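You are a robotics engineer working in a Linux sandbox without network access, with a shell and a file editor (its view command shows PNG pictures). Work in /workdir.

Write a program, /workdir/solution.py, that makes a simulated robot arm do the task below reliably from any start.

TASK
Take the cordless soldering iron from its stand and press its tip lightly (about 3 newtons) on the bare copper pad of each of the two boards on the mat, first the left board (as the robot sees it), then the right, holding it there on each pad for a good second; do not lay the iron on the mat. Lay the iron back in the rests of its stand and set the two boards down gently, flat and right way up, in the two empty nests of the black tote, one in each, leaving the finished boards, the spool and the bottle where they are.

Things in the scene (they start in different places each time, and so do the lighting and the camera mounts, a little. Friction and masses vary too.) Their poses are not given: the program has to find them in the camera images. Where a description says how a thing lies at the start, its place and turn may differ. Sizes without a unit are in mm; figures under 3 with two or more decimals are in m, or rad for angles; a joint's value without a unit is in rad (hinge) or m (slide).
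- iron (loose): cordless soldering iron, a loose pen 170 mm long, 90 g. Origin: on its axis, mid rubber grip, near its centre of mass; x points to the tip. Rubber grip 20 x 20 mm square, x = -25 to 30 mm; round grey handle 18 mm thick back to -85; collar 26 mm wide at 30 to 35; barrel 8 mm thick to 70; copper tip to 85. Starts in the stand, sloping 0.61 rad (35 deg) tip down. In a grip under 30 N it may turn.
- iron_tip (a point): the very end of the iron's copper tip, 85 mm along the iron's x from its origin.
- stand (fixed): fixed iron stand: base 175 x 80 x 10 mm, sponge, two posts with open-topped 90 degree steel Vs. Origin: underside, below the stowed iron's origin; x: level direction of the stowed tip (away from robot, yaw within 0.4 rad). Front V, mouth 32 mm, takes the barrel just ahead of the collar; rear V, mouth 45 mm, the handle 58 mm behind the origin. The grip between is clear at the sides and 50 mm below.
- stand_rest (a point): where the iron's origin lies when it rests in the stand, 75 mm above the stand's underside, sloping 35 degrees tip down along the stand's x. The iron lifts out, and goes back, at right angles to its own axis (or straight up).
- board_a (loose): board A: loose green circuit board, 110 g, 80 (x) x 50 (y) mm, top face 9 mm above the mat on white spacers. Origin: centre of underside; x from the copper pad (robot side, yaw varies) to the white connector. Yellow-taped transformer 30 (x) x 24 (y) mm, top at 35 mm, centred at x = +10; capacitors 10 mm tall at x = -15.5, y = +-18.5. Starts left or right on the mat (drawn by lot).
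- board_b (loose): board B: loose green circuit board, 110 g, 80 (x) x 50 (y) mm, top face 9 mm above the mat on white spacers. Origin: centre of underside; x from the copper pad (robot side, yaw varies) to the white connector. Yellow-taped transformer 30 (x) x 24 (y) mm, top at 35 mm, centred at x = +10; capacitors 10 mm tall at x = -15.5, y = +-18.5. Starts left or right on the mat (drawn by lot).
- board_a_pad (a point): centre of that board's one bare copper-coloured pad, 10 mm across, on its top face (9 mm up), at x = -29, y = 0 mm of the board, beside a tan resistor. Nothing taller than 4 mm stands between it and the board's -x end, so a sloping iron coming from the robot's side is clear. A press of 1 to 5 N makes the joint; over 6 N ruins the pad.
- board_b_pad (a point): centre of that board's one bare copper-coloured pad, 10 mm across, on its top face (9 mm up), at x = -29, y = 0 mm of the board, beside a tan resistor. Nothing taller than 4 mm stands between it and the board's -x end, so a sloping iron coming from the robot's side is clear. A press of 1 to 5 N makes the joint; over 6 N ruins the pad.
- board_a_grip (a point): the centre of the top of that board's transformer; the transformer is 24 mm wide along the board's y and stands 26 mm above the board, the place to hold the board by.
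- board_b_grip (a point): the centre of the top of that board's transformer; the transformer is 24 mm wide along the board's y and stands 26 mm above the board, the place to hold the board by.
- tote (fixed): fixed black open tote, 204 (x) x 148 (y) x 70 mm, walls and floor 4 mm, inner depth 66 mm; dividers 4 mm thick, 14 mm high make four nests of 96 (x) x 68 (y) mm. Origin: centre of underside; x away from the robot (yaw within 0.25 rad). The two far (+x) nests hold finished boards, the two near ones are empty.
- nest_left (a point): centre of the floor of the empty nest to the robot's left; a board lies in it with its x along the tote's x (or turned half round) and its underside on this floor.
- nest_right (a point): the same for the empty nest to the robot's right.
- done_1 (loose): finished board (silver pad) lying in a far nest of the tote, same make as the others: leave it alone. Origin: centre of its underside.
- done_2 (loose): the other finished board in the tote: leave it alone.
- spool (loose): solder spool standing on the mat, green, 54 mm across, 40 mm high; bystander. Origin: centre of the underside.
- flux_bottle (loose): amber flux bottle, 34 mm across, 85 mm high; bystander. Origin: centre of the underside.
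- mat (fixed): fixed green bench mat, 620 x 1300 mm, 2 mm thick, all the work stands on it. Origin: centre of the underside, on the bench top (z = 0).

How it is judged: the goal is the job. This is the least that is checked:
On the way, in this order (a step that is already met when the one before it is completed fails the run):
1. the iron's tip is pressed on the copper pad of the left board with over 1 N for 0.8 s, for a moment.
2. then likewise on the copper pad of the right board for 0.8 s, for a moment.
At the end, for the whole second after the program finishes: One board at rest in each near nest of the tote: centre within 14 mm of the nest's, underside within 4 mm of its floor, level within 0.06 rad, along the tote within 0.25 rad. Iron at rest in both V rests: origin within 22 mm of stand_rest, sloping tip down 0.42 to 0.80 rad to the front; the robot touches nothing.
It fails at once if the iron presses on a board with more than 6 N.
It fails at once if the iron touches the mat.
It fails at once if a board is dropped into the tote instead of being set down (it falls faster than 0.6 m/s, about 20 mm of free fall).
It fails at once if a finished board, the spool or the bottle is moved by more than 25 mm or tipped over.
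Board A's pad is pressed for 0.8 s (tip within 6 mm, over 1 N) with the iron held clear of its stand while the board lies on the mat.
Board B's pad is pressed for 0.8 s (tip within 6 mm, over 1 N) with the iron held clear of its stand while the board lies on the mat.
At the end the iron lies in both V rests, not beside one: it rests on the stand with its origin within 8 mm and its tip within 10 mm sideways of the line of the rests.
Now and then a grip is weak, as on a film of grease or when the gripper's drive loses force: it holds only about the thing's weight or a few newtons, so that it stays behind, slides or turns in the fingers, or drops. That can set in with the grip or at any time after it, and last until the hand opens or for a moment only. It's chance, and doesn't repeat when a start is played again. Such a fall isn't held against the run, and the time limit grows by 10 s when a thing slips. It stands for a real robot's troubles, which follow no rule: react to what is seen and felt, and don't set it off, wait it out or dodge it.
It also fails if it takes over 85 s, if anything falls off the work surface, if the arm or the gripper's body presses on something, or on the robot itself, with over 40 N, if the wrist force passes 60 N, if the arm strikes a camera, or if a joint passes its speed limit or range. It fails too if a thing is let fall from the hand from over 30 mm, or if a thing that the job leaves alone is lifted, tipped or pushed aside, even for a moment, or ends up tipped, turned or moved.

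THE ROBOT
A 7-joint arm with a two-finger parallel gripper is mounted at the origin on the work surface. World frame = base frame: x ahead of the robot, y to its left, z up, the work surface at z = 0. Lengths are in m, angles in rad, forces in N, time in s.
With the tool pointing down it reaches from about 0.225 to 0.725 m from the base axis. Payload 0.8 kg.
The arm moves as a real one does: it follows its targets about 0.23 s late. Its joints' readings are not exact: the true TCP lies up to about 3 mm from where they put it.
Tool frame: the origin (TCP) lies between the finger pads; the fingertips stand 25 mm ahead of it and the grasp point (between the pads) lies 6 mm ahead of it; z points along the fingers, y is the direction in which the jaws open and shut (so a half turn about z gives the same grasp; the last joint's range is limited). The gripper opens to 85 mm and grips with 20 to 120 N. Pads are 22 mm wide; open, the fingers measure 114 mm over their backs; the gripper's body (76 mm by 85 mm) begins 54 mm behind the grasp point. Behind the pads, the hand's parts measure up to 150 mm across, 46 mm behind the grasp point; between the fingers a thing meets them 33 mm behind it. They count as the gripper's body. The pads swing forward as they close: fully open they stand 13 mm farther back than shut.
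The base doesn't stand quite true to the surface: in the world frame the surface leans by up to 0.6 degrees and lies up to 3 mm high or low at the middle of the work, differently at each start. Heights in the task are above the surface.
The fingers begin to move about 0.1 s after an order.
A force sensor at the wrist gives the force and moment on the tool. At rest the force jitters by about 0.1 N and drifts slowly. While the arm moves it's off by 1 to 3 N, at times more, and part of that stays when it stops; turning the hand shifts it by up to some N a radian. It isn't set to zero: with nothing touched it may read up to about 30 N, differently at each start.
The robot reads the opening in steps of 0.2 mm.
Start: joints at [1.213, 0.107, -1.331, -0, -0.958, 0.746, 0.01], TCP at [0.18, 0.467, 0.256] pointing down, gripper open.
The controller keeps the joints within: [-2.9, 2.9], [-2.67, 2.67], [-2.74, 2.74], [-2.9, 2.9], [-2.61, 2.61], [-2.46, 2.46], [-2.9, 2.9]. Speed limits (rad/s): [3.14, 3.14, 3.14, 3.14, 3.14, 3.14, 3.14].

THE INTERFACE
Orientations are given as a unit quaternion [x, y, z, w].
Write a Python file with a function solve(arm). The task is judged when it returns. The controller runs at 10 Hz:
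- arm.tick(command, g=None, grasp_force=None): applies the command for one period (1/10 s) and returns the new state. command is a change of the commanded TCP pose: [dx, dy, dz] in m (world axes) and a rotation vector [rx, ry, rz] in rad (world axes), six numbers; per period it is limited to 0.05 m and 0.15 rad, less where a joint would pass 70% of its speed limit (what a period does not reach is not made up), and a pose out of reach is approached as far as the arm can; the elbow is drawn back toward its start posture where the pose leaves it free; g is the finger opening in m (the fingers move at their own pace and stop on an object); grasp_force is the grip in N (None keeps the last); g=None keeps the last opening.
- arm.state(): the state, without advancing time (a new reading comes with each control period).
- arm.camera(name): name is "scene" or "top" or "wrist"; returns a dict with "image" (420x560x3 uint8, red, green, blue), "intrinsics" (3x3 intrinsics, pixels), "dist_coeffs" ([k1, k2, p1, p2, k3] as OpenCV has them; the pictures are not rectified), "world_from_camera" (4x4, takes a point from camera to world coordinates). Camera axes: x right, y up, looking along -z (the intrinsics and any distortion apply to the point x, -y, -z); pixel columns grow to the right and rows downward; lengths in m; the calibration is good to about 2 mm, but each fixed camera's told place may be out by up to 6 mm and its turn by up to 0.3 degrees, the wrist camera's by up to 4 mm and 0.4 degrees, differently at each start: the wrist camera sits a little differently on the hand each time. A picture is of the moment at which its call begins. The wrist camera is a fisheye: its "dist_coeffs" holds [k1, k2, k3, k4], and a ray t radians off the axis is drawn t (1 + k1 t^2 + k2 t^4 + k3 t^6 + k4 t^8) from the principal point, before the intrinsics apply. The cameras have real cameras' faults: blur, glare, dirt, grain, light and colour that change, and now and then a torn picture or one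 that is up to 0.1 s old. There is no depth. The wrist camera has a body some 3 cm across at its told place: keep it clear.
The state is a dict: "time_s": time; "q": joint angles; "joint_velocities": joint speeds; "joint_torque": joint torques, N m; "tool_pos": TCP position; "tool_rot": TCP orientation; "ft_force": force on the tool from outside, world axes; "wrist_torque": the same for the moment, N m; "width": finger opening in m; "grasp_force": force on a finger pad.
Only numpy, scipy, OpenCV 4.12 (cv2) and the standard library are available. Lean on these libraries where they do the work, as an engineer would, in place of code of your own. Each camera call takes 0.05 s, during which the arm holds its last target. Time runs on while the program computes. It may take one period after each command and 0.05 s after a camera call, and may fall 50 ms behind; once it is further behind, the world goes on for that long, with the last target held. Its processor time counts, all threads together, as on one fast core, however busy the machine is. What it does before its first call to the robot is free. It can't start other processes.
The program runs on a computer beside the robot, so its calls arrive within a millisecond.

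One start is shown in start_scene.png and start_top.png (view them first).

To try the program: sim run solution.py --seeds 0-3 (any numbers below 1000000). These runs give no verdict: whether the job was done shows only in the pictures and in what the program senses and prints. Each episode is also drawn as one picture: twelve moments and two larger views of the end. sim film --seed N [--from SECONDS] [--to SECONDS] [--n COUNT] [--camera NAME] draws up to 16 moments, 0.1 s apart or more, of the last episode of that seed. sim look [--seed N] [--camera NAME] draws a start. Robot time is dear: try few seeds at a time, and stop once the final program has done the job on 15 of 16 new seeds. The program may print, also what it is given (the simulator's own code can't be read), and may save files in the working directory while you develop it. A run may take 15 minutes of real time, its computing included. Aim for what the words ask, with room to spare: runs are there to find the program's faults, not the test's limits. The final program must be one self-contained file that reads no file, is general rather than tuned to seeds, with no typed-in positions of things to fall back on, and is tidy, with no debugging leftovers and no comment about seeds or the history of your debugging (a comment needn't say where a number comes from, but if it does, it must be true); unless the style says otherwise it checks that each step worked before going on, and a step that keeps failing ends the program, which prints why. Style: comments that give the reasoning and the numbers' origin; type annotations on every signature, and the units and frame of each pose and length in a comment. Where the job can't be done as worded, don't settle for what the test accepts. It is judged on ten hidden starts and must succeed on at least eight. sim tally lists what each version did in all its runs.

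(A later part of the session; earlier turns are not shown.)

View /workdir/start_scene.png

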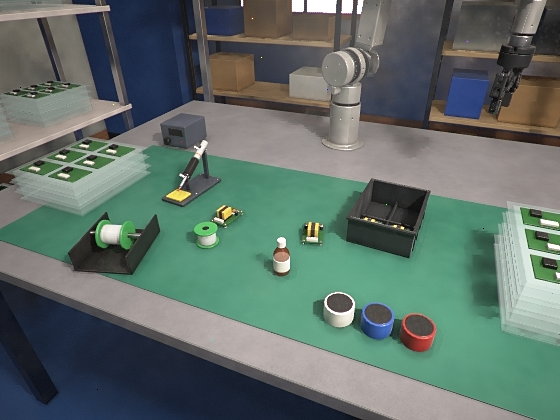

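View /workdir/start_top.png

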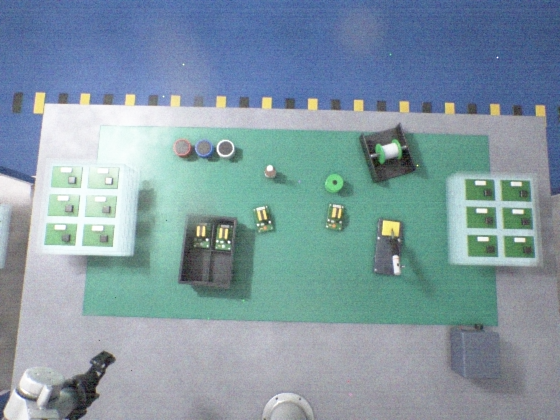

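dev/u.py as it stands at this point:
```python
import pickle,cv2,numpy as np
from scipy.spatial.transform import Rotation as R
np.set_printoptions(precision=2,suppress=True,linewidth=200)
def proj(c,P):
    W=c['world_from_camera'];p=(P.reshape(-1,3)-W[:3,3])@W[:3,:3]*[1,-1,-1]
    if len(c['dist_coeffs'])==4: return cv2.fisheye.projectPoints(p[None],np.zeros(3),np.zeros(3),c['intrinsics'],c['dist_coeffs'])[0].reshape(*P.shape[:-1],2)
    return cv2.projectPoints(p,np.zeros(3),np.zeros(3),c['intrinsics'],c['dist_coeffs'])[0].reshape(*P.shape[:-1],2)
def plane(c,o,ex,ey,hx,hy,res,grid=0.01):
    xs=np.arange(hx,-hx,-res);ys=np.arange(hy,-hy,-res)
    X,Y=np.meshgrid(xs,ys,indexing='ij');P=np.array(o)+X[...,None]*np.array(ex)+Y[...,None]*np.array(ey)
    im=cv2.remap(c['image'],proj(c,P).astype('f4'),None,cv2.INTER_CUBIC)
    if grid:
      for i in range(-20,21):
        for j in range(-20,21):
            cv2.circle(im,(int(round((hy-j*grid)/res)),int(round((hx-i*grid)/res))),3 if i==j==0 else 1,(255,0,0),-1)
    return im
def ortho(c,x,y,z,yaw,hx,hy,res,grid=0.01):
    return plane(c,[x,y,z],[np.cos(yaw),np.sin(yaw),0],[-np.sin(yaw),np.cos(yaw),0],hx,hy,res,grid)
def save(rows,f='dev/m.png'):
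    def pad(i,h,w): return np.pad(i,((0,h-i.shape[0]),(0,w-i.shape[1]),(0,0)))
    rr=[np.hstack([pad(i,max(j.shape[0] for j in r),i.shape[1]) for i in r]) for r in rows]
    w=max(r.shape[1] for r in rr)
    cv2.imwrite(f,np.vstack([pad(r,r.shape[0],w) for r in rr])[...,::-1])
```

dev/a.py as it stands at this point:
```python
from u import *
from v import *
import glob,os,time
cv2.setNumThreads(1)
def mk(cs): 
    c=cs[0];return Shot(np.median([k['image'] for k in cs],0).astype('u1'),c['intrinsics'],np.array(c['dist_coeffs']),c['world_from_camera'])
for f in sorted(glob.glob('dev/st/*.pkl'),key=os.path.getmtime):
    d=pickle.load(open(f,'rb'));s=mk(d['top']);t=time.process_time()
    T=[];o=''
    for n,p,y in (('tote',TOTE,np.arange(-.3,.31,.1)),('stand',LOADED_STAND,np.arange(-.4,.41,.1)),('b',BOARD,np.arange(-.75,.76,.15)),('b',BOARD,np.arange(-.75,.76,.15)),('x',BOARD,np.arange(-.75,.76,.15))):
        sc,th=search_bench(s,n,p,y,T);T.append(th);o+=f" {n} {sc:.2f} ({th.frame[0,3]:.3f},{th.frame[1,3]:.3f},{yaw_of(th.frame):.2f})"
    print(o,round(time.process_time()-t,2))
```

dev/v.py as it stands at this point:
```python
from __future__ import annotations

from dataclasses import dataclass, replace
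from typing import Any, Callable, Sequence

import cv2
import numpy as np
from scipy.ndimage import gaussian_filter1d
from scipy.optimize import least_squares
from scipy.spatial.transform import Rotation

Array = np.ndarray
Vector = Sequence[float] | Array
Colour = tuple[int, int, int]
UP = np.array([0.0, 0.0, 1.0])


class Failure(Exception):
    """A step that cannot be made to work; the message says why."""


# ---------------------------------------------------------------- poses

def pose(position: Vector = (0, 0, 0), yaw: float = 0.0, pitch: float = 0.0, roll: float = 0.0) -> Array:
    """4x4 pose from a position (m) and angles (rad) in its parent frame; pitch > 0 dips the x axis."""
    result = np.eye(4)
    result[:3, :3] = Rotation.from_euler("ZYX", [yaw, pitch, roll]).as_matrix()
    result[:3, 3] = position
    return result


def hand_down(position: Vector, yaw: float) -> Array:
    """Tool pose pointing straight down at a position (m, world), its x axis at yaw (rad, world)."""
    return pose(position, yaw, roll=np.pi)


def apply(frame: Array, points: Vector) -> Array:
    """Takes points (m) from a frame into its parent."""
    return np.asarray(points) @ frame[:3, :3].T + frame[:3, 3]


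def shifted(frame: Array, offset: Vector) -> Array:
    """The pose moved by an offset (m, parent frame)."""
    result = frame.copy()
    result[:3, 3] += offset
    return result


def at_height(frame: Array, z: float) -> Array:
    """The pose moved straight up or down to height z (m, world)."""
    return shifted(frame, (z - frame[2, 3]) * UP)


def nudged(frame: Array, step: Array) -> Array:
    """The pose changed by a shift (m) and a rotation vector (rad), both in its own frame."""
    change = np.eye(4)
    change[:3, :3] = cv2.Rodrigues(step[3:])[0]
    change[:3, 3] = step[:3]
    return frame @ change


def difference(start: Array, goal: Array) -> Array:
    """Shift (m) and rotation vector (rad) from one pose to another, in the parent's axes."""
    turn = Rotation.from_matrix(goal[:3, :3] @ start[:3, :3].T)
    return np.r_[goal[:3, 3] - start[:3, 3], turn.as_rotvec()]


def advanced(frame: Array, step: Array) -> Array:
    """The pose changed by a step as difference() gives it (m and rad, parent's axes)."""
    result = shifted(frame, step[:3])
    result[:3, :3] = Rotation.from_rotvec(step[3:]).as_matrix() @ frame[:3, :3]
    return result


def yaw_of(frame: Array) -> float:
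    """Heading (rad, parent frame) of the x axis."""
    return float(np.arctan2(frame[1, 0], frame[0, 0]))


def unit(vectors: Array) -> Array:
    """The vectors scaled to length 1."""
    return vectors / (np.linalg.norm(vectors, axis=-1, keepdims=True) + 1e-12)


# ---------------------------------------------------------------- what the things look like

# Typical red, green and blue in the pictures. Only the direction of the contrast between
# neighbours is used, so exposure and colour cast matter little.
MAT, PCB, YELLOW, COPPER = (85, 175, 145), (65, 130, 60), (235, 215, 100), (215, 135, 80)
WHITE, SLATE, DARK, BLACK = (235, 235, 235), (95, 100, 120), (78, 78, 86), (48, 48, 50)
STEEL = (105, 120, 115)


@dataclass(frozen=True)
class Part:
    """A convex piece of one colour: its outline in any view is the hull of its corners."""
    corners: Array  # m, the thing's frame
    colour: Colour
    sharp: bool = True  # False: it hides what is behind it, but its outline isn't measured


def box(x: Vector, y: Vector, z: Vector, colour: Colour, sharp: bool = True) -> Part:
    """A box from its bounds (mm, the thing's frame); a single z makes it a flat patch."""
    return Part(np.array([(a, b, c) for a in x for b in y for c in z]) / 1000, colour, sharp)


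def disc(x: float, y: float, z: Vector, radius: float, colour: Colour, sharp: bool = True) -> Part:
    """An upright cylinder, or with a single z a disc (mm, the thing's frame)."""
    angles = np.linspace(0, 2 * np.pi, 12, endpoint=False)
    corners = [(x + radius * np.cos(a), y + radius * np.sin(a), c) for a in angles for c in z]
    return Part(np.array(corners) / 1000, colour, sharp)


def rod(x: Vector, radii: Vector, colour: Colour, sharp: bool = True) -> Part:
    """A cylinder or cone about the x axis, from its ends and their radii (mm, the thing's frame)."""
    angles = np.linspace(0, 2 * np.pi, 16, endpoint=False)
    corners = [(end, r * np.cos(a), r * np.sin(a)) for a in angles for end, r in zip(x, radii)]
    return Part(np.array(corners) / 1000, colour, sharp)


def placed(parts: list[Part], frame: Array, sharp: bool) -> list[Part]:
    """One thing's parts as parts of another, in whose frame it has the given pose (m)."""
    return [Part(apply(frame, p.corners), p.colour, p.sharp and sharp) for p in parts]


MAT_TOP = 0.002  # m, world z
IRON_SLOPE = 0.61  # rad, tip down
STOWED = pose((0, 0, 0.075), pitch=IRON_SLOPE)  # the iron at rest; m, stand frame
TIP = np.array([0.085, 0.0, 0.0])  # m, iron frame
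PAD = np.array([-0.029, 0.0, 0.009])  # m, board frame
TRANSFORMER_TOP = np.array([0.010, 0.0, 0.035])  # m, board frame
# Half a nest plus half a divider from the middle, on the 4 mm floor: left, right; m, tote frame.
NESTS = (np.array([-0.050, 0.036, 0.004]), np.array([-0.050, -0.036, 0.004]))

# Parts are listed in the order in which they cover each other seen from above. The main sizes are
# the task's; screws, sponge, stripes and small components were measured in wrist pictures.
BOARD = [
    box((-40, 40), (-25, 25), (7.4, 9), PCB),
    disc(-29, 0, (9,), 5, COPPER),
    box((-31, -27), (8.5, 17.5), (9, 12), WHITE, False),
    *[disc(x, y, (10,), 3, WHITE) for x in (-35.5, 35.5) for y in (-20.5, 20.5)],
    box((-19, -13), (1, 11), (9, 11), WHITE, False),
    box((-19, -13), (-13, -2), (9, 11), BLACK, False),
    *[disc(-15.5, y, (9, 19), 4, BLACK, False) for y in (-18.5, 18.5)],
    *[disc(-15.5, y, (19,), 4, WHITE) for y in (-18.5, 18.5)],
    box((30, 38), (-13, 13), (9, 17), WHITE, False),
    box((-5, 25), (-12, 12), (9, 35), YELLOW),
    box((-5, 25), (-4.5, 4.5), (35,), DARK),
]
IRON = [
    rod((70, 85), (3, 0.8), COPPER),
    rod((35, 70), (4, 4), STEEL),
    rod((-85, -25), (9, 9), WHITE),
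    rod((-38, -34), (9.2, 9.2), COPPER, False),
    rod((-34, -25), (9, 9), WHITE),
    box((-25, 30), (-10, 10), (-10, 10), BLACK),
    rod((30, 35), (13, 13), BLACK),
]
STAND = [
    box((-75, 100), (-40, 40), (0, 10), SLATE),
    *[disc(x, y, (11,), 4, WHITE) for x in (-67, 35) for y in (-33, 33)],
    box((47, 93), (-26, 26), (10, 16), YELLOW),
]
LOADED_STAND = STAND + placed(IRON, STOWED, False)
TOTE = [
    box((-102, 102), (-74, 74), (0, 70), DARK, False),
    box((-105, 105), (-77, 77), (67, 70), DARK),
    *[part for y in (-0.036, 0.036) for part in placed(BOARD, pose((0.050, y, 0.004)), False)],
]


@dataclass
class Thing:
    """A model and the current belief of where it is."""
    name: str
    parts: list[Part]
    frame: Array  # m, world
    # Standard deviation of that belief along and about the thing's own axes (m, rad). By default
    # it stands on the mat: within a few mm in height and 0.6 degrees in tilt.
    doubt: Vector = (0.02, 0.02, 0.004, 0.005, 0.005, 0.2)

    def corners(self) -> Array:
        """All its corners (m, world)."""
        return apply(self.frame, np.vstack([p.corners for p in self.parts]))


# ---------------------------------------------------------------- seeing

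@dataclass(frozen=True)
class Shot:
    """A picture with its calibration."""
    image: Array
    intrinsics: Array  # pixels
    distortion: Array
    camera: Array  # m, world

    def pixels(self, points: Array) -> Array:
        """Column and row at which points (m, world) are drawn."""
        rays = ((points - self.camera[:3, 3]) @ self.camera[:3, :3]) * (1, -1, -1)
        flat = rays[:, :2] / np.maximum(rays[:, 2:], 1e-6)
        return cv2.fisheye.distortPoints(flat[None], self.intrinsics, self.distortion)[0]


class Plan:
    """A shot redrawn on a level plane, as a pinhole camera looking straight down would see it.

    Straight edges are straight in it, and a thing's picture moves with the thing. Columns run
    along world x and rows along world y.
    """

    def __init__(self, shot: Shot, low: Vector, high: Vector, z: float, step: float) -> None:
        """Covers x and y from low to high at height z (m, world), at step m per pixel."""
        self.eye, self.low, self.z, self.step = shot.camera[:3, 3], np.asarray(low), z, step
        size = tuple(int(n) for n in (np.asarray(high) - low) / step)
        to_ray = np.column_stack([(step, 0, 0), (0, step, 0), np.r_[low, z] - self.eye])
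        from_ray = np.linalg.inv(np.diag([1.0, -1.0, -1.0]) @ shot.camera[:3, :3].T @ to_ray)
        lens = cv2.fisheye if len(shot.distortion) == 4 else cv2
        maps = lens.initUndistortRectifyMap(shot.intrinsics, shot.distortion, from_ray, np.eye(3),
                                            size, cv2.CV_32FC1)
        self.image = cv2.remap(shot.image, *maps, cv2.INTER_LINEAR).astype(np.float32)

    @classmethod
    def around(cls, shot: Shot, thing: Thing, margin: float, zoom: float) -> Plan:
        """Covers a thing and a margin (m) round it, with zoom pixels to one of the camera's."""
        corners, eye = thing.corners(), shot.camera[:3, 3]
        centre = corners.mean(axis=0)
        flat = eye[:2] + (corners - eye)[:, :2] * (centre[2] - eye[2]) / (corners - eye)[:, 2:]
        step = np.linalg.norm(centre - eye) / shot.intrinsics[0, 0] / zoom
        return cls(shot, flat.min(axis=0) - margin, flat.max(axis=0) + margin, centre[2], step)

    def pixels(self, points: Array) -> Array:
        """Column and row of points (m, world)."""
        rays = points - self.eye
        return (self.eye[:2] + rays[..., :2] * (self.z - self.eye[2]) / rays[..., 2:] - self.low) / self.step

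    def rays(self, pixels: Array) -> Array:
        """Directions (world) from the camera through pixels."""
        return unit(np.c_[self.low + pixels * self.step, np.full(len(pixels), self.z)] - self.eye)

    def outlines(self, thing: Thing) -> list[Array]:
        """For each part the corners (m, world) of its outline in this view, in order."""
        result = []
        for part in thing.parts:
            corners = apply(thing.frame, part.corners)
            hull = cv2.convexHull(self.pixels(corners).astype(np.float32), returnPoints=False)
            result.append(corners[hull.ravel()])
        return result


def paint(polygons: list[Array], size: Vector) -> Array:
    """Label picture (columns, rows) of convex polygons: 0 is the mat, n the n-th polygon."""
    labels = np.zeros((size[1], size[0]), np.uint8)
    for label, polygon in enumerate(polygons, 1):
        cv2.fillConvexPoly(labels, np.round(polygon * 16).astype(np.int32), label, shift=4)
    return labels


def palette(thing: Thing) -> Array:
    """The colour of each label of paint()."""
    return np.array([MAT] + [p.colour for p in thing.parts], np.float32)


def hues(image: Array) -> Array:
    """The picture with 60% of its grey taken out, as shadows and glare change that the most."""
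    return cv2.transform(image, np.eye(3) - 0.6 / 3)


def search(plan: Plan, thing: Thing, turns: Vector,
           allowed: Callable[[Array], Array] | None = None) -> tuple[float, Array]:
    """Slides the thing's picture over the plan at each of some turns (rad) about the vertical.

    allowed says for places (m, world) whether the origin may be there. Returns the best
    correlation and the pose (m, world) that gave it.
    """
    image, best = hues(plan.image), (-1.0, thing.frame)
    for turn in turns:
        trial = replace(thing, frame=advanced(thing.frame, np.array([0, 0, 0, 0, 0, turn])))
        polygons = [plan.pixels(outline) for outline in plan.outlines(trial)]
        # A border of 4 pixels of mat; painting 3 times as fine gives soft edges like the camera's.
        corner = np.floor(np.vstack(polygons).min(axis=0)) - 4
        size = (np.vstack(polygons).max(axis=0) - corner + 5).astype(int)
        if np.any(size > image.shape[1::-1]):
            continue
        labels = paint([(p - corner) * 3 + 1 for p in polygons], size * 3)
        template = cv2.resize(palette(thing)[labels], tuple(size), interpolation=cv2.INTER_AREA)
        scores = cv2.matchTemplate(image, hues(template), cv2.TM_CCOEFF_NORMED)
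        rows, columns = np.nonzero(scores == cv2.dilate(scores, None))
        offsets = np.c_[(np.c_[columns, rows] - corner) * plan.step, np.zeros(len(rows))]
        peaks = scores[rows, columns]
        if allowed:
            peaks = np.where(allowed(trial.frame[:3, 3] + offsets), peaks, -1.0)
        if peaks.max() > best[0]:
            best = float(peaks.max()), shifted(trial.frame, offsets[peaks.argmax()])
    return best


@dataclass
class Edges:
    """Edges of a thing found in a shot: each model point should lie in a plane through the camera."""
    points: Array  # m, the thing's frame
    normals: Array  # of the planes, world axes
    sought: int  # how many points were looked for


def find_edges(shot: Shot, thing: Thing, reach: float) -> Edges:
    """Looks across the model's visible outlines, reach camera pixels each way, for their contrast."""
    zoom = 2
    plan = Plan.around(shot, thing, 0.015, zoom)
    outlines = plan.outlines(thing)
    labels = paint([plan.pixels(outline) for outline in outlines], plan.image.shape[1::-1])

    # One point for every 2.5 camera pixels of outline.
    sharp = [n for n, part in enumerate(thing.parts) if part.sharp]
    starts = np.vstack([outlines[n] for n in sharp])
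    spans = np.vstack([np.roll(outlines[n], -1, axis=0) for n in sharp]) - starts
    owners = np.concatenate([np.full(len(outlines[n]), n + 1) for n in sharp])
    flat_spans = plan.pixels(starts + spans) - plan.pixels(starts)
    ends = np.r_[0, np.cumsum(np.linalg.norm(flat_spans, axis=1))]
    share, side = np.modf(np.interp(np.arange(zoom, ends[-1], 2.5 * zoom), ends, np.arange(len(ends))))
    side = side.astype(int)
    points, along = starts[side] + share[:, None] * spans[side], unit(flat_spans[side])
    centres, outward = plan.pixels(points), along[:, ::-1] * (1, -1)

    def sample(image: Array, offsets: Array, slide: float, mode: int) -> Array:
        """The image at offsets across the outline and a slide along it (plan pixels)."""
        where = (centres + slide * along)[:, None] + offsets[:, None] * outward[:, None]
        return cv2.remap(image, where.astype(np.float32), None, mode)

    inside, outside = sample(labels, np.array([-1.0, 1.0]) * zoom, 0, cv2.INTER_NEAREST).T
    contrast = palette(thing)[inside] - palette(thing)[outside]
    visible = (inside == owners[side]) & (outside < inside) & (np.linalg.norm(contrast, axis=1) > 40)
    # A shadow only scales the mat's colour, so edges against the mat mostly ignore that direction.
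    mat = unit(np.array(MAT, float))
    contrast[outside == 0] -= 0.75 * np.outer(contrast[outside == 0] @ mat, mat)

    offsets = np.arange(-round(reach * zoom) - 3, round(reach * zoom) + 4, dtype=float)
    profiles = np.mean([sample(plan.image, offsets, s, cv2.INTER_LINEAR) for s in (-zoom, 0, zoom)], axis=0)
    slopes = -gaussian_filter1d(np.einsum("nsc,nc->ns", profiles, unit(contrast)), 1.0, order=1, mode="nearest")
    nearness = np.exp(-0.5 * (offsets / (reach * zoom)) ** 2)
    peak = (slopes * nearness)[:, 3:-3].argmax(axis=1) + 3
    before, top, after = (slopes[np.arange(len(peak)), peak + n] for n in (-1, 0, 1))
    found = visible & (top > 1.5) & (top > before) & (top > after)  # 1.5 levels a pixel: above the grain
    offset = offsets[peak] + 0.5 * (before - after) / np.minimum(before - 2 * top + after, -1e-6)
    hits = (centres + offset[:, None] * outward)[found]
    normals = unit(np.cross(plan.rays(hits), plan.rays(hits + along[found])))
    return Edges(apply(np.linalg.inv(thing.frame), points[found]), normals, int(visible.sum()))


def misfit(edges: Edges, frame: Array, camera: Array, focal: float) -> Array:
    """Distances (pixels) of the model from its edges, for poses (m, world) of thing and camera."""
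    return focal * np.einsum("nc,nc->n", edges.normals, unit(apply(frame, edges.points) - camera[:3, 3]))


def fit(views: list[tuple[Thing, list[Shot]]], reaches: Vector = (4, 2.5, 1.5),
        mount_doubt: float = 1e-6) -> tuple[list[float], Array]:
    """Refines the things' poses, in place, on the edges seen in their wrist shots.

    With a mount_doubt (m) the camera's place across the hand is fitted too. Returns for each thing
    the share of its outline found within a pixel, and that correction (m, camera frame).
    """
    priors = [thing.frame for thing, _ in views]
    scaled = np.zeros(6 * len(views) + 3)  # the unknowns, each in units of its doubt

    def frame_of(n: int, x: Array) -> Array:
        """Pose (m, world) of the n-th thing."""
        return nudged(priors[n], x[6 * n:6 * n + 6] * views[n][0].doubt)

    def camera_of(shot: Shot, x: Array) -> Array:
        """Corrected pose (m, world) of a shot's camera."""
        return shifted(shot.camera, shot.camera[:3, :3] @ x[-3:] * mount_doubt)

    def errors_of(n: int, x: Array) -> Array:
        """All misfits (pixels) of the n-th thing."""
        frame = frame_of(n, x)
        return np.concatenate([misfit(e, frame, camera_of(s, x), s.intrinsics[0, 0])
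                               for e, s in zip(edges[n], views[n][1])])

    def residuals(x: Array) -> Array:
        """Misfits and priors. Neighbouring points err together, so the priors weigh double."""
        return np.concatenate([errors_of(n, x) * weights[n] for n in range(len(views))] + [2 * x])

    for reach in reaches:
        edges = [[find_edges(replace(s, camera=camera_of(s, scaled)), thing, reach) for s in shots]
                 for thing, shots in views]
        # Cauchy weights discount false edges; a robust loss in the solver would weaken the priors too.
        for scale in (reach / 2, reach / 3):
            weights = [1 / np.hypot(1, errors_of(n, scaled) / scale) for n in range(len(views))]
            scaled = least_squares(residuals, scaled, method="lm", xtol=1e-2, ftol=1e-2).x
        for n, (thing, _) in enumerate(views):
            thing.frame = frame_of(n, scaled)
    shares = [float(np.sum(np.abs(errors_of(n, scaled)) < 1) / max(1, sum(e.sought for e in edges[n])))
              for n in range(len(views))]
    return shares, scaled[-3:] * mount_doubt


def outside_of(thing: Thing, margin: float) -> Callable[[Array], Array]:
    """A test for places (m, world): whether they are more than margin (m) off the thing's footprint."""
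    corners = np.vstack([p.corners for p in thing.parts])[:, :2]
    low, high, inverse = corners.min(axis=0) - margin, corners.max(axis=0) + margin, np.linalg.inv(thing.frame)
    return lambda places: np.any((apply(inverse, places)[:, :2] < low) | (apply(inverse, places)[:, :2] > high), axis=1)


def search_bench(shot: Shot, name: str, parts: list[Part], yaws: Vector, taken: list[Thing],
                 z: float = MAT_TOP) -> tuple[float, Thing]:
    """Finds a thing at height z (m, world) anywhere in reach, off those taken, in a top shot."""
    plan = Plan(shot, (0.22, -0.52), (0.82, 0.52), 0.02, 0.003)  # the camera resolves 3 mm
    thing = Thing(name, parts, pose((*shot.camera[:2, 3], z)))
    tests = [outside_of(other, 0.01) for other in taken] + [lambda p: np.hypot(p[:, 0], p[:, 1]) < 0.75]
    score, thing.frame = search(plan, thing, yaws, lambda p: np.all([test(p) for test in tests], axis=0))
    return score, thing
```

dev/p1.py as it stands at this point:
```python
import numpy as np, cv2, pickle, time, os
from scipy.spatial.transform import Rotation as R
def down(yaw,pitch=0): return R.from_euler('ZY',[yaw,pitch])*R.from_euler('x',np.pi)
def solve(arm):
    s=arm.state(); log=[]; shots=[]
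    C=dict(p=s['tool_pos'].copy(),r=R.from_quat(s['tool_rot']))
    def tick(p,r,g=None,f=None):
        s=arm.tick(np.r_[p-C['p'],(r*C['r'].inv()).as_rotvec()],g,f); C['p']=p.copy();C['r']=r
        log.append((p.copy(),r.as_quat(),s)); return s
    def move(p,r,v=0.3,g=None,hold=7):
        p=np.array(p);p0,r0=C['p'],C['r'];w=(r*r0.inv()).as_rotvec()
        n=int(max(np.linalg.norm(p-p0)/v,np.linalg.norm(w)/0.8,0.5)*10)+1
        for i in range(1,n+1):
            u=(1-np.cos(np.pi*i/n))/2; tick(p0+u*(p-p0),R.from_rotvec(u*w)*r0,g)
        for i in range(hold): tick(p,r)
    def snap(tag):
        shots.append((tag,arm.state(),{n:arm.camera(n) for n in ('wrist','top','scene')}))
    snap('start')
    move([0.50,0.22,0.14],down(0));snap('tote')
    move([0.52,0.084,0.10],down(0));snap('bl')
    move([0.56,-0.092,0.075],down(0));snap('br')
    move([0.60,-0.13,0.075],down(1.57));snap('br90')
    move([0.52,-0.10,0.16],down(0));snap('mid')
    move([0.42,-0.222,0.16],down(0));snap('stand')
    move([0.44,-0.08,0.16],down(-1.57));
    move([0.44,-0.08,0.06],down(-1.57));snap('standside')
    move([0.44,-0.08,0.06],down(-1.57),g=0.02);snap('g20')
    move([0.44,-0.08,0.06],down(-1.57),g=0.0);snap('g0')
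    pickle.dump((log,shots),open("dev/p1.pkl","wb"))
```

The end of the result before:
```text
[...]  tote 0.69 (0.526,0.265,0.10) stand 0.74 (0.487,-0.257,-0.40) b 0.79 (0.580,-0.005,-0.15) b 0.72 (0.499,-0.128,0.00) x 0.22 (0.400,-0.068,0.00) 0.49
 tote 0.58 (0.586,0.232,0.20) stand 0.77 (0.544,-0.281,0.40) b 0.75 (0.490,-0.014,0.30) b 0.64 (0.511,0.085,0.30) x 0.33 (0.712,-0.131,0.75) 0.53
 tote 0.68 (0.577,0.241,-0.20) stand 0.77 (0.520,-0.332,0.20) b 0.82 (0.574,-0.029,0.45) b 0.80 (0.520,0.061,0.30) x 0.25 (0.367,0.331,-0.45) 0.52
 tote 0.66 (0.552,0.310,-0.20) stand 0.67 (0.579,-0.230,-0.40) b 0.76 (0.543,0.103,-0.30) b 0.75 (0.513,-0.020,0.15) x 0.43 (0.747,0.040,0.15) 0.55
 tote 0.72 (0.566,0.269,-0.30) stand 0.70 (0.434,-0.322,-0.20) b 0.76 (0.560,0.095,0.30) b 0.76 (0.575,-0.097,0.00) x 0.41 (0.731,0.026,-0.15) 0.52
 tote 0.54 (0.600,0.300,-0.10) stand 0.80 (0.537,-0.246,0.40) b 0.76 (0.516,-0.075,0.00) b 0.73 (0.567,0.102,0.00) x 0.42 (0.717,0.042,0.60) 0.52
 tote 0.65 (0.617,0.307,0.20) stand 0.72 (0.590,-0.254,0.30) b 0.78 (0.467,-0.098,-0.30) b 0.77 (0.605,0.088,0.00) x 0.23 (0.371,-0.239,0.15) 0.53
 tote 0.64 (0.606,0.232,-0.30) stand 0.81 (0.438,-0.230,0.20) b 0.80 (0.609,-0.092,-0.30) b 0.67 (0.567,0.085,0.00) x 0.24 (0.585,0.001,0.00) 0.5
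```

```bash
cd /workdir; python3 - <<'E'
s=open('dev/v.py').read()
s=s.replace('''    score, thing.frame = search(plan, thing, yaws, lambda p: np.all([test(p) for test in tests], axis=0))
    return score, thing
''','''    _, thing.frame = search(plan, thing, yaws, lambda p: np.all([test(p) for test in tests], axis=0))
    # That picture was drawn as seen from straight above; a second search has the true perspective.
    score, thing.frame = search(Plan.around(shot, thing, 0.03, 1.5), thing, np.linspace(-0.2, 0.2, 9))
    return score, thing
''')
open('dev/v.py','w').write(s)
E
cat > dev/w.py <<'E'
from u import *
import sys
sys.path.insert(0,'/workdir')
try: from solution import *
except ImportError: from v import *
cv2.setNumThreads(1)
def mk(cs): 
    c=cs[0];return Shot(np.median([k['image'] for k in cs],0).astype('u1'),c['intrinsics'],np.array(c['dist_coeffs']),c['world_from_camera'])
def show(shot,th,size=520,margin=0.01,off=None):
    if off is not None: shot=replace(shot,camera=shifted(shot.camera,shot.camera[:3,:3]@off))
    p=Plan.around(shot,th,margin,2); z=2*size/max(p.image.shape[:2]); p=Plan.around(shot,th,margin,z)
    im=p.image.astype('u1')
    for o,pt in zip(p.outlines(th),th.parts):
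        cv2.polylines(im,[np.round(p.pixels(o)*16).astype('i4')],True,(255,0,0) if pt.sharp else (0,0,255),1,cv2.LINE_AA,4)
    return im
def P(f): return np.r_[f[:3,3]*1000,R.from_matrix(f[:3,:3]).as_euler('ZYX')*1000].round(1)
E
cat > dev/a.py <<'E'
from w import *
import time
log,shots=pickle.load(open('dev/p1.pkl','rb'))
S={t:mk([c['wrist']]) for t,s,c in shots}
s=mk([shots[0][2]['top']]);T=[]
for n,p,y in (('tote',TOTE,np.arange(-.3,.31,.1)),('stand',LOADED_STAND,np.arange(-.4,.41,.1)),('b',BOARD,np.arange(-.75,.76,.15)),('b',BOARD,np.arange(-.75,.76,.15))):
    sc,th=search_bench(s,n,p,y,T);T.append(th);print(n,sc,P(th.frame))
tote,stand,br,bl=T
for th,v in ((tote,'tote'),(stand,'stand'),(br,'br'),(bl,'bl')):
    t=time.process_time()
    sc,th.frame=search(Plan.around(S[v],th,.025,1),th,np.linspace(-.12,.12,9));t1=time.process_time();print(v,sc,P(th.frame),t1-t)
    print(fit([(th,[S[v]])]),P(th.frame),time.process_time()-t1)
iron=Thing('iron',IRON,stand.frame@STOWED,(.02,.01,.01,.05,.05,.05))
sc,iron.frame=search(Plan.around(S['stand'],iron,.025,1),iron,[0])
t=time.process_time()
V=[(tote,[S['tote']]),(bl,[S['bl'],S['tote']]),(br,[S['br'],S['br90'],S['bl'],S['mid']]),(stand,[S['stand'],S['standside']]),(iron,[S['stand'],S['standside']])]
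sh,off=fit(V,(6,4,2.5,1.5),0.003);print(sh,off*1000,time.process_time()-t)
for th,_ in V: print(th.name,P(th.frame))
print(P(np.linalg.inv(stand.frame)@iron.frame))
I=[show(s,th,off=off) for th,ss in V for s in ss]
save([I[0:2]+I[3:4],I[4:6]+I[7:8],I[8:]])
E
python3 dev/a.py
```

View /workdir/dev/m.png

```text
tote 0.6573336124420166 [ 603.9  225.5    2.  -250.     0.     0. ]
stand 0.8566945791244507 [ 438.  -221.9    2.   100.     0.     0. ]
b 0.8023571372032166 [ 611.1  -92.1    2.  -300.     0.     0. ]
b 0.7009653449058533 [569.1  82.8   2.  -50.    0.    0. ]
tote 0.6172844171524048 [ 594.4  224.1    2.  -250.     0.     0. ] 0.14047146599999993
([0.7296296296296296], array([-0., -0.,  0.])) [ 596.9  223.3   -1.  -232.2   -0.7   -0.3] 0.04358038299999989
stand 0.7819772958755493 [ 433.1 -224.4    2.   100.     0.     0. ] 0.053008960000000105
([0.8509615384615384], array([ 0.,  0., -0.])) [ 431.4 -224.2    2.3  105.7   -0.    -0. ] 0.027570848999999953
br 0.8174647688865662 [ 603.2  -94.1    2.  -300.     0.     0. ] 0.04849148099999989
([0.6333333333333333], array([ 0.,  0., -0.])) [ 604.   -93.6    5.9 -301.7    0.5    0.3] 0.026327489999999898
bl 0.7515479922294617 [559.   80.5   2.  -50.    0.    0. ] 0.03642496599999978
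([0.7163461538461539], array([-0.,  0., -0.])) [559.8  80.2   4.6 -50.6   0.2  -0.3] 0.022265381000000417
[0.7518518518518519, 0.6340057636887608, 0.5551232166018158, 0.6776315789473685, 0.31938325991189426] [-2.04  1.6   0.89] 0.5416164010000002
tote [ 598.6  225.3   -0.6 -231.    -1.1   -0.8]
b [561.9  82.3   4.9 -54.5   0.4  -0.5]
b [ 606.2  -91.2    4.2 -298.6    1.4    1.3]
stand [ 433.6 -222.3    2.2  102.6   -0.3    0.2]
iron [ 434.7 -223.7   78.5   83.8  601.2  -14.5]
[  1.   -1.5  76.3 -19.  601.5 -14.8]
```

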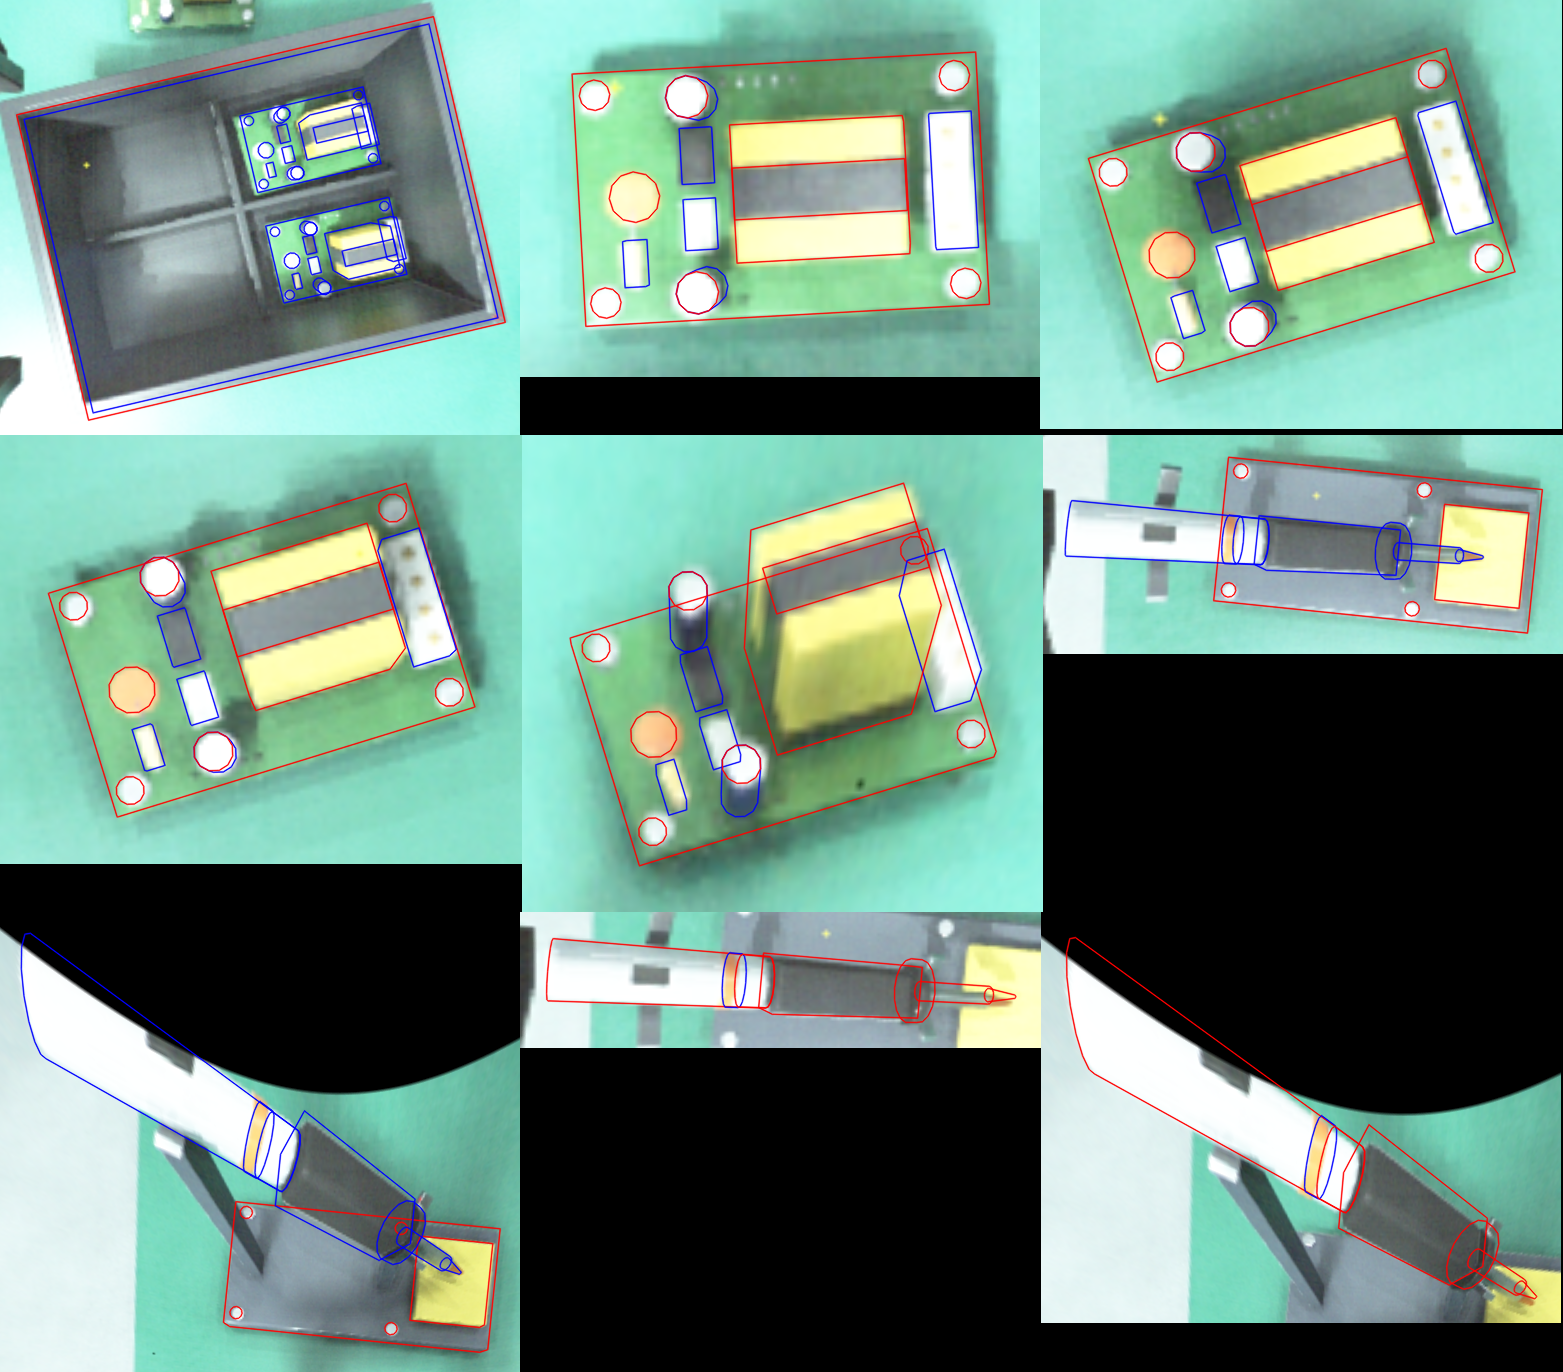

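```bash
cd /workdir; python3 - <<'E'
s=open('dev/v.py').read()
a=s.index('@dataclass(frozen=True)\nclass Shot'); b=s.index('class Plan:')
s=s[:a]+'''@dataclass(frozen=True)
class Shot:
    """A picture with its calibration."""
    image: Array
    intrinsics: Array  # pixels
    distortion: Array
    camera: Array  # m, world
    clear: Array  # 1 where the hand doesn't hide the view, else 0


def fingertip_z(opening: float) -> float:
    """How far (m) the fingertips stand ahead of the TCP: 25 mm shut, 13 mm less at 85 mm open."""
    return 0.025 - 0.013 * (opening / 0.085) ** 2


def mask_hand(shot: Shot, tool: Array, opening: float) -> None:
    """Blanks the hand, at a pose (m, world) and opening (m), in a wrist shot's clear picture."""
    tip, face = fingertip_z(opening), opening / 2
    # Corners as half-width in x, y, z (m, tool frame), about 2 mm generous: pad, links, body.
    pieces = [[(0.013, face + y, tip + z) for y in (-0.002, 0.012) for z in (0.002, -0.040)],
              [(0.021, face + y, tip - 0.040) for y in (0.004, 0.034)] + [(0.021, y, -0.075) for y in (0, 0.068)],
              [(0.038, y, z) for y in (0, 0.043) for z in (-0.060, -0.100)]]
    for piece in pieces:
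        for side in (-1, 1):
            corners = [(sign * x, side * y, z) for x, y, z in piece for sign in (-1, 1)]
            rays = apply(np.linalg.inv(shot.camera) @ tool, corners) * (1, -1, -1)
            pixels = cv2.fisheye.distortPoints((rays[:, :2] / rays[:, 2:])[None], shot.intrinsics, shot.distortion)
            cv2.fillConvexPoly(shot.clear, cv2.convexHull(pixels.round().astype(np.int32)), 0)


'''+s[b:]
s=s.replace('''cv2.INTER_LINEAR).astype(np.float32)
''','''cv2.INTER_LINEAR).astype(np.float32)
        self.clear = cv2.remap(shot.clear, *maps, cv2.INTER_NEAREST)
''')
s=s.replace('''0.005, 0.005, 0.2)
''','''0.005, 0.005, 0.2)
    behind: Sequence[Thing] = ()  # what it is seen against, other than the mat
''')
s=s.replace('''    plan = Plan.around(shot, thing, 0.015, zoom)
''','''    plan = Plan.around(shot, thing, 0.015, zoom)
    backdrop = [part for other in thing.behind
                for part in placed(other.parts, np.linalg.inv(thing.frame) @ other.frame, False)]
    thing = replace(thing, parts=backdrop + thing.parts)
''')
s=s.replace('''    # A shadow only''','''    visible &= sample(plan.clear, np.zeros(1), 0, cv2.INTER_NEAREST)[:, 0] > 0
    # A shadow only''')
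s=s.replace("placed(IRON, STOWED, False)","placed(IRON, STOWED, True)")
a=s.index('def outside_of'); b=s.index('def search_bench')
s=s[:a]+s[b:]
s=s.replace('''p.corners for p in self.parts]))
''','''p.corners for p in self.parts]))

    def clearance(self, places: Array) -> Array:
        """Level distance (m) of places (m, world) from its rectangular footprint; 0 inside it."""
        corners = np.vstack([p.corners for p in self.parts])[:, :2]
        local = apply(np.linalg.inv(self.frame), places)[..., :2]
        return np.linalg.norm(local - np.clip(local, corners.min(axis=0), corners.max(axis=0)), axis=-1)
''')
s=s.replace('''    tests = [outside_of(other, 0.01) for other in taken] + [lambda p: np.hypot(p[:, 0], p[:, 1]) < 0.75]
    _, thing.frame = search(plan, thing, yaws, lambda p: np.all([test(p) for test in tests], axis=0))
''','''
    def free(places: Array) -> Array:
        """Whether places (m, world) are in reach and not taken."""
        tests = [other.clearance(places) > 0.01 for other in taken]
        return np.all(tests + [np.linalg.norm(places, axis=1) < 0.75], axis=0)

    _, thing.frame = search(plan, thing, yaws, free)
''')
open('dev/v.py','w').write(s)
E
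cat > dev/r.py <<'E'


# ---------------------------------------------------------------- moving

PERIOD = 0.1  # s, of the controller
FAST, SLOW = 0.35, 0.12  # m/s: in free air, and near things
TURN_RATE = 1.3  # rad/s, under the controller's 1.5 so that no part of a command is cut off


class Robot:
    """The arm with absolute targets, and its cameras."""

    def __init__(self, arm: Any) -> None:
        self.arm = arm
        self.state = arm.state()
        self.target = self.tool  # the commanded TCP pose; m, world
        self.mount = np.zeros(3)  # correction to the wrist camera's told place; m, camera frame

    @property
    def tool(self) -> Array:
        """The TCP pose as read (m, world)."""
        result = pose(self.state["tool_pos"])
        result[:3, :3] = Rotation.from_quat(self.state["tool_rot"]).as_matrix()
        return result

    @property
    def lift(self) -> float:
        """Upward force (N) on the tool, with the sensor's unknown offset."""
        return float(self.state["ft_force"][2])

    @property
    def opening(self) -> float:
        """Gap (m) between the pads."""
        return float(self.state["width"])

    def step(self, target: Array | None = None, opening: float | None = None, force: float | None = None) -> None:
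        """One period, with a new target (m, world), opening (m) or grip (N) where given."""
        target = self.target if target is None else target
        self.state = self.arm.tick(difference(self.target, target), opening, force)
        self.target = target

    def move(self, goal: Array, speed: float = FAST, opening: float | None = None,
             stop: Callable[[], bool] | None = None) -> bool:
        """Leads the target straight to a goal (m, world) at a speed (m/s); False if stop() cut in."""
        start, way = self.target, difference(self.target, goal)
        duration = max(np.linalg.norm(way[:3]) / speed, np.linalg.norm(way[3:]) / TURN_RATE, PERIOD)
        # Two boxes convolved are a trapezoid: the speed ramps over 0.4 s, or 0.2 s in a slow move.
        profile = np.convolve(np.ones(int(np.ceil(duration / PERIOD))), np.ones(4 if speed > SLOW else 2))
        for share in np.cumsum(profile) / profile.sum():
            self.step(advanced(start, share * way), opening)
            if stop and stop():
                return False
        return True

    def settle(self) -> None:
        """Waits, at most 1.5 s, until the hand moves less than 0.3 mm and 2 mrad in a period."""
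        for _ in range(15):
            before = self.tool
            self.step()
            change = difference(before, self.tool)
            if np.linalg.norm(change[:3]) < 0.0003 and np.linalg.norm(change[3:]) < 0.002:
                return

    def grip(self, opening: float, force: float) -> None:
        """Orders an opening (m) and grip (N), and waits until the fingers have stopped."""
        for count in range(20):
            before = self.opening
            self.step(opening=opening, force=force)
            if count >= 2 and abs(self.opening - before) < 0.0003:  # they start a period late
                return

    def tare(self, periods: int = 3) -> float:
        """The upward force reading (N), averaged while the hand stands still."""
        readings = []
        for _ in range(periods):
            self.step()
            readings.append(self.lift)
        return float(np.mean(readings))

    def shoot(self, name: str = "wrist") -> Shot:
        """The median of three pictures, which drops a torn one and thins the grain."""
        frames = [self.arm.camera(name) for _ in range(3)]
        self.state = self.arm.state()
        a, b, c = (frame["image"] for frame in frames)
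        image, last = np.clip(c, np.minimum(a, b), np.maximum(a, b)), frames[-1]
        shot = Shot(image, np.asarray(last["intrinsics"]), np.asarray(last["dist_coeffs"]),
                    np.asarray(last["world_from_camera"]), np.ones(image.shape[:2], np.uint8))
        if name == "wrist":
            shot = replace(shot, camera=shot.camera @ pose(self.mount))
            mask_hand(shot, self.tool, self.opening)
        return shot
E
cat > dev/rec.py <<'E'


import pickle as _pk, traceback as _tb
_solve = solve
def solve(arm):
    L=dict(ticks=[],shots=[],fits=[])
    st,sh=Robot.step,Robot.shoot
    def step(self,*a,**k):
        st(self,*a,**k); L['ticks'].append((self.target,self.state))
    def shoot(self,*a,**k):
        s=sh(self,*a,**k); L['shots'].append((dict(s.__dict__),self.state)); return s
    Robot.step,Robot.shoot=step,shoot
    g=globals(); f0=g['fit']; import builtins
    def tp(*a): builtins.print('[%.1f]'%(L['ticks'][-1][1]['time_s'] if L['ticks'] else 0),*a)
    g['print']=tp
    def _P(f): return np.r_[f[:3,3]*1000,Rotation.from_matrix(f[:3,:3]).as_euler('ZYX')*1000].round(1).tolist()
    def fit(views,*a,**k):
        pri=[t.frame for t,_ in views]
        r=f0(views,*a,**k)
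        for (t,ss),p,q in zip(views,pri,r[0]):
            ids=[i for s in ss for i,x in enumerate(L['shots']) if x[0]['image'] is s.image]
            L['fits'].append((t.name,p,t.frame,ids,q,r[1]))
            if _VERB: tp('   fit',t.name,ids,'%.2f'%q,_P(t.frame),'d',(difference(p,t.frame)*1000).round(1).tolist(),(r[1]*1000).round(1).tolist() if len(views)>1 else '')
        return r
    g['fit']=fit
    key=int(abs(arm.state()['ft_force'][0])*1e6); tp('key',key)
    try: _solve(arm)
    except Exception: tp(_tb.format_exc())
    finally:
        Robot.step,Robot.shoot=st,sh; g['fit']=f0
        _pk.dump(L,open(f'dev/log/{key}.pkl','wb'))
E
cat > dev/e1.py <<'E'

def solve(arm):
    cv2.setNumThreads(1)
    r=Robot(arm); s=r.shoot('top');T=[]
    for n,p,y in (('tote',TOTE,np.arange(-.2,.21,.2)),('stand',LOADED_STAND,np.arange(-.3,.31,.2)),('board',BOARD,np.arange(-.6,.61,.2)),('board',BOARD,np.arange(-.6,.61,.2))):
        sc,th=search_bench(s,n,p,y,T);T.append(th)
    tote,stand=T[:2]; bl,br=sorted(T[2:],key=lambda t:-t.frame[1,3])
    def look(th,yaw,z,back=0.04):
        r.move(hand_down((*th.frame[:2,3],z),yaw)@pose((-back,0,0)));r.settle();s=r.shoot()
        print('lag',(difference(r.target,r.tool)*1000).round(1))
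        if np.linalg.norm(difference(r.target,r.tool)[:3])>0.0008: r.target=r.tool
        sc,th.frame=search(Plan.around(s,th,.025,0.8),th,np.linspace(-.08,.08,5)); fit([(th,[s])],(4,2))
        return s
    s0=look(tote,1.57,.16);s1=look(bl,1.57,.125);s2=look(br,0,.125);s3=look(stand,yaw_of(stand.frame),.17,0.02)
    _,r.mount=fit([(tote,[s0,s1]),(bl,[s1,s2]),(br,[s1,s2,s3]),(stand,[s2,s3])],(5,2.5,1.5),0.003)
    iron=Thing('iron',IRON,stand.frame@STOWED,(.003,.002,.003,.02,.03,.02),[replace(stand,parts=STAND),bl,br])
    grasp=hand_down(iron.frame[:3,3]+0.006*UP,yaw_of(stand.frame))
    r.move(shifted(grasp,0.05*UP),opening=0.06);r.move(grasp,SLOW);r.settle();s=r.shoot();fit([(iron,[s])])
    r.grip(0,80);r.tare(); print(r.opening); s=r.shoot();fit([(iron,[s])])
    held=np.linalg.inv(r.tool)@stand.frame@STOWED; held[1,3]=0
    r.move(shifted(grasp,0.07*UP),SLOW)
    for b,v in ((bl,.002),(br,.001)):
        pad=apply(b.frame,PAD)
        on=pose(pad,yaw_of(b.frame),IRON_SLOPE)@pose(-TIP)@np.linalg.inv(held)
        r.move(at_height(on,0.15));r.move(shifted(on,0.03*UP),SLOW);r.settle();s=r.shoot()
        iron.frame=r.tool@held;fit([(iron,[s])]);fit([(replace(b),[s])])
        r.move(shifted(on,0.005*UP),SLOW);r.settle();r.shoot();f0=r.tare(5)
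        print('creep')
        for i in range(120):
            r.step(shifted(r.target,-v*.1*UP))
            if r.lift-f0>0.7:break
        print('contact',(r.tool[2,3]-on[2,3])*1000)
        r.step(shifted(r.target,v*.2*UP))
        for i in range(35): r.step(shifted(r.target,np.clip((r.lift-f0-3)*0.00002,-1e-4,3e-4)*UP))
        s=r.shoot();iron.frame=r.tool@held;fit([(iron,[s])])
        r.move(at_height(on,0.15),SLOW)
    r.move(shifted(grasp,0.07*UP));r.move(shifted(grasp,0.004*UP),SLOW);r.settle();f0=r.tare()
    print('stow');r.move(shifted(grasp,-0.003*UP),0.005,stop=lambda:r.lift-f0>2);r.step(r.tool);r.grip(0.06,40)
    r.move(shifted(grasp,0.09*UP),SLOW);r.settle();s=r.shoot();iron.frame=stand.frame@STOWED;fit([(iron,[s])])
    for b,n in ((br,NESTS[1]),):
        g=lambda:hand_down(apply(b.frame,TRANSFORMER_TOP)+0.011*UP,yaw_of(b.frame)+np.pi/2)
        r.move(at_height(g(),0.16));r.move(at_height(g(),0.10),opening=0.055);r.settle();s=r.shoot();b.doubt=(.005,.005,.0003,.003,.003,.1);fit([(b,[s])])
        r.move(g(),SLOW);r.settle();r.shoot();print('grip');r.grip(0,50);held=np.linalg.inv(r.tool)@b.frame
        r.move(at_height(g(),0.14),SLOW);r.settle();s=r.shoot();b.frame=r.tool@held;b.doubt=(.003,.003,.003,.05,.02,.02);fit([(b,[s])])
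        on=tote.frame@pose(n)@np.linalg.inv(held)
        r.move(at_height(on,0.14));r.settle();r.shoot();r.move(shifted(on,0.008*UP),SLOW);r.settle();f0=r.tare()
        print('place');r.move(shifted(on,-0.006*UP),0.005,stop=lambda:r.lift-f0>2);print((r.tool[2,3]-on[2,3])*1000);r.step(r.tool);r.grip(0.042,40);r.shoot()
        r.move(at_height(on,0.14),SLOW);r.settle();s=r.shoot();b.frame=tote.frame@pose(n);b.behind=[tote];fit([(b,[s])])
E
mkdir -p dev/log; (cat dev/v.py dev/r.py dev/e1.py dev/rec.py; echo _VERB=1) > dev/t.py; sim run dev/t.py --seeds 1
```

```text
seed 1: ran (60.6 s, 0.7 s of it while the program computed)
  peaks (forces smoothed over 0.04 s; joint_speed as a share of its limit): {'wrist_N': 4.46, 'joint_speed': 0.42}
  printed:
    [0.0] key 2565118
    [2.6] lag [ 2.1  4.7 10.2 23.5 -0.9 -0. ]
    [2.6]    fit tote [1] 0.46 [497.9, 322.5, 3.4, 275.4, -0.2, 0.3] d [0.8, 0.1, 1.4, 0.4, -0.1, 25.4] 
    [4.8] lag [ 0.1  0.1 -0.   0.2 -0.   0.1]
    [4.8]    fit board [2] 0.86 [545.9, 38.1, 2.7, -9.6, 0.3, -0.5] d [0.8, 0.8, 0.7, -0.5, 0.4, 0.4] 
    [7.2] lag [ 0.3 -0.1  0.1 -0.4 -0.4  0.4]
    [7.2]    fit board [3] 0.77 [547.4, -112.8, 3.6, -173.5, 0.2, 0.0] d [-0.1, 0.5, 1.6, 0.1, 0.2, -13.5] 
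    [8.9] lag [ 0.1 -0.  -0.1 -0.3  0.2 -0. ]
    [8.9]    fit stand [4] 0.80 [500.4, -272.5, 0.5, 381.9, 1.2, 1.2] d [-1.3, -0.4, -1.5, 0.7, 1.6, -8.1] 
    [8.9]    fit tote [1, 2] 0.36 [498.4, 324.1, 3.3, 278.4, -0.5, 0.6] d [0.5, 1.6, -0.1, 0.3, -0.2, 3.0] [0.2, 1.5, 0.1]
    [8.9]    fit board [2, 3] 0.70 [545.8, 39.6, 2.7, -10.0, 0.8, -0.8] d [-0.0, 1.5, 0.0, -0.3, 0.5, -0.4] [0.2, 1.5, 0.1]
    [8.9]    fit board [2, 3, 4] 0.58 [548.5, -112.9, 2.5, -175.6, 0.2, 0.1] d [1.1, -0.1, -1.0, 0.1, 0.0, -2.2] [0.2, 1.5, 0.1]
    [8.9]    fit stand [3, 4] 0.62 [502.4, -272.4, 2.1, 387.4, 3.2, 4.0] d [2.1, 0.1, 1.6, 1.8, 2.9, 5.5] [0.2, 1.5, 0.1]
    [11.1]    fit iron [5] 0.84 [502.6, -272.8, 75.5, 390.8, 610.1, 14.1] d [-0.2, -0.2, -1.7, 8.1, 0.0, -4.7] 
    [12.0] 0.018816
    [12.0]    fit iron [6] 0.74 [502.7, -272.8, 74.7, 391.7, 607.3, 17.5] d [0.1, 0.0, -0.8, 3.6, -1.5, -1.0] 
    [15.3]    fit iron [7] 0.74 [447.3, 40.7, 89.7, -8.4, 612.4, 2.5] d [-0.1, 0.1, -0.9, 2.2, 2.9, 0.3] 
    [15.3]    fit board [7] 0.81 [546.5, 40.7, 2.6, -14.8, 1.0, -0.5] d [0.6, 1.1, -0.1, 0.3, 0.2, -4.8] 
    [17.1] creep
    [20.1] contact -0.1528445806904949
    [23.6]    fit iron [9] 0.69 [447.4, 40.6, 59.0, -8.2, 610.4, 2.6] d [0.0, 0.1, -0.6, 2.3, 0.6, 0.3] 
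    [26.6]    fit iron [10] 0.71 [451.5, -95.6, 89.4, -175.1, 612.2, 2.4] d [-0.1, 0.2, -1.0, 2.6, 2.2, -0.7] 
    [26.6]    fit board [10] 0.73 [549.1, -112.6, 2.0, -173.5, 0.3, 0.2] d [0.6, 0.3, -0.5, 0.2, 0.0, 2.1] 
    [28.4] creep
    [33.6] contact 0.1735868209449265
    [37.2]    fit iron [12] 0.65 [451.5, -95.8, 59.1, -171.7, 610.2, 3.2] d [-0.1, 0.0, -0.7, 3.0, -0.1, 2.1] 
    [40.9] stow
    [44.4]    fit iron [13] 0.64 [502.7, -272.5, 76.3, 387.5, 612.4, 7.6] d [-0.1, 0.1, -0.8, 2.4, 0.1, -4.3] 
    [46.9]    fit board [14] 0.75 [548.8, -113.8, 2.5, -172.9, 0.3, 0.1] d [0.3, -0.8, -0.0, -0.0, 0.1, 2.8] 
    [48.2] grip
    [50.4]    fit board [16] 0.78 [548.3, -113.7, 93.2, -170.3, 2.9, -12.5] d [0.3, -0.1, -0.2, -12.4, 2.7, 2.6] 
    [54.8] place
    [56.9] -0.32366597020448
    [59.1]    fit board [19] 0.63 [460.9, 275.6, 6.6, 278.5, 2.1, -6.6] d [0.7, -0.1, -0.7, -7.7, 0.5, 0.1] 
seed 1 drawn, picture: /workdir/pics/film_17_1.png
1 run
```

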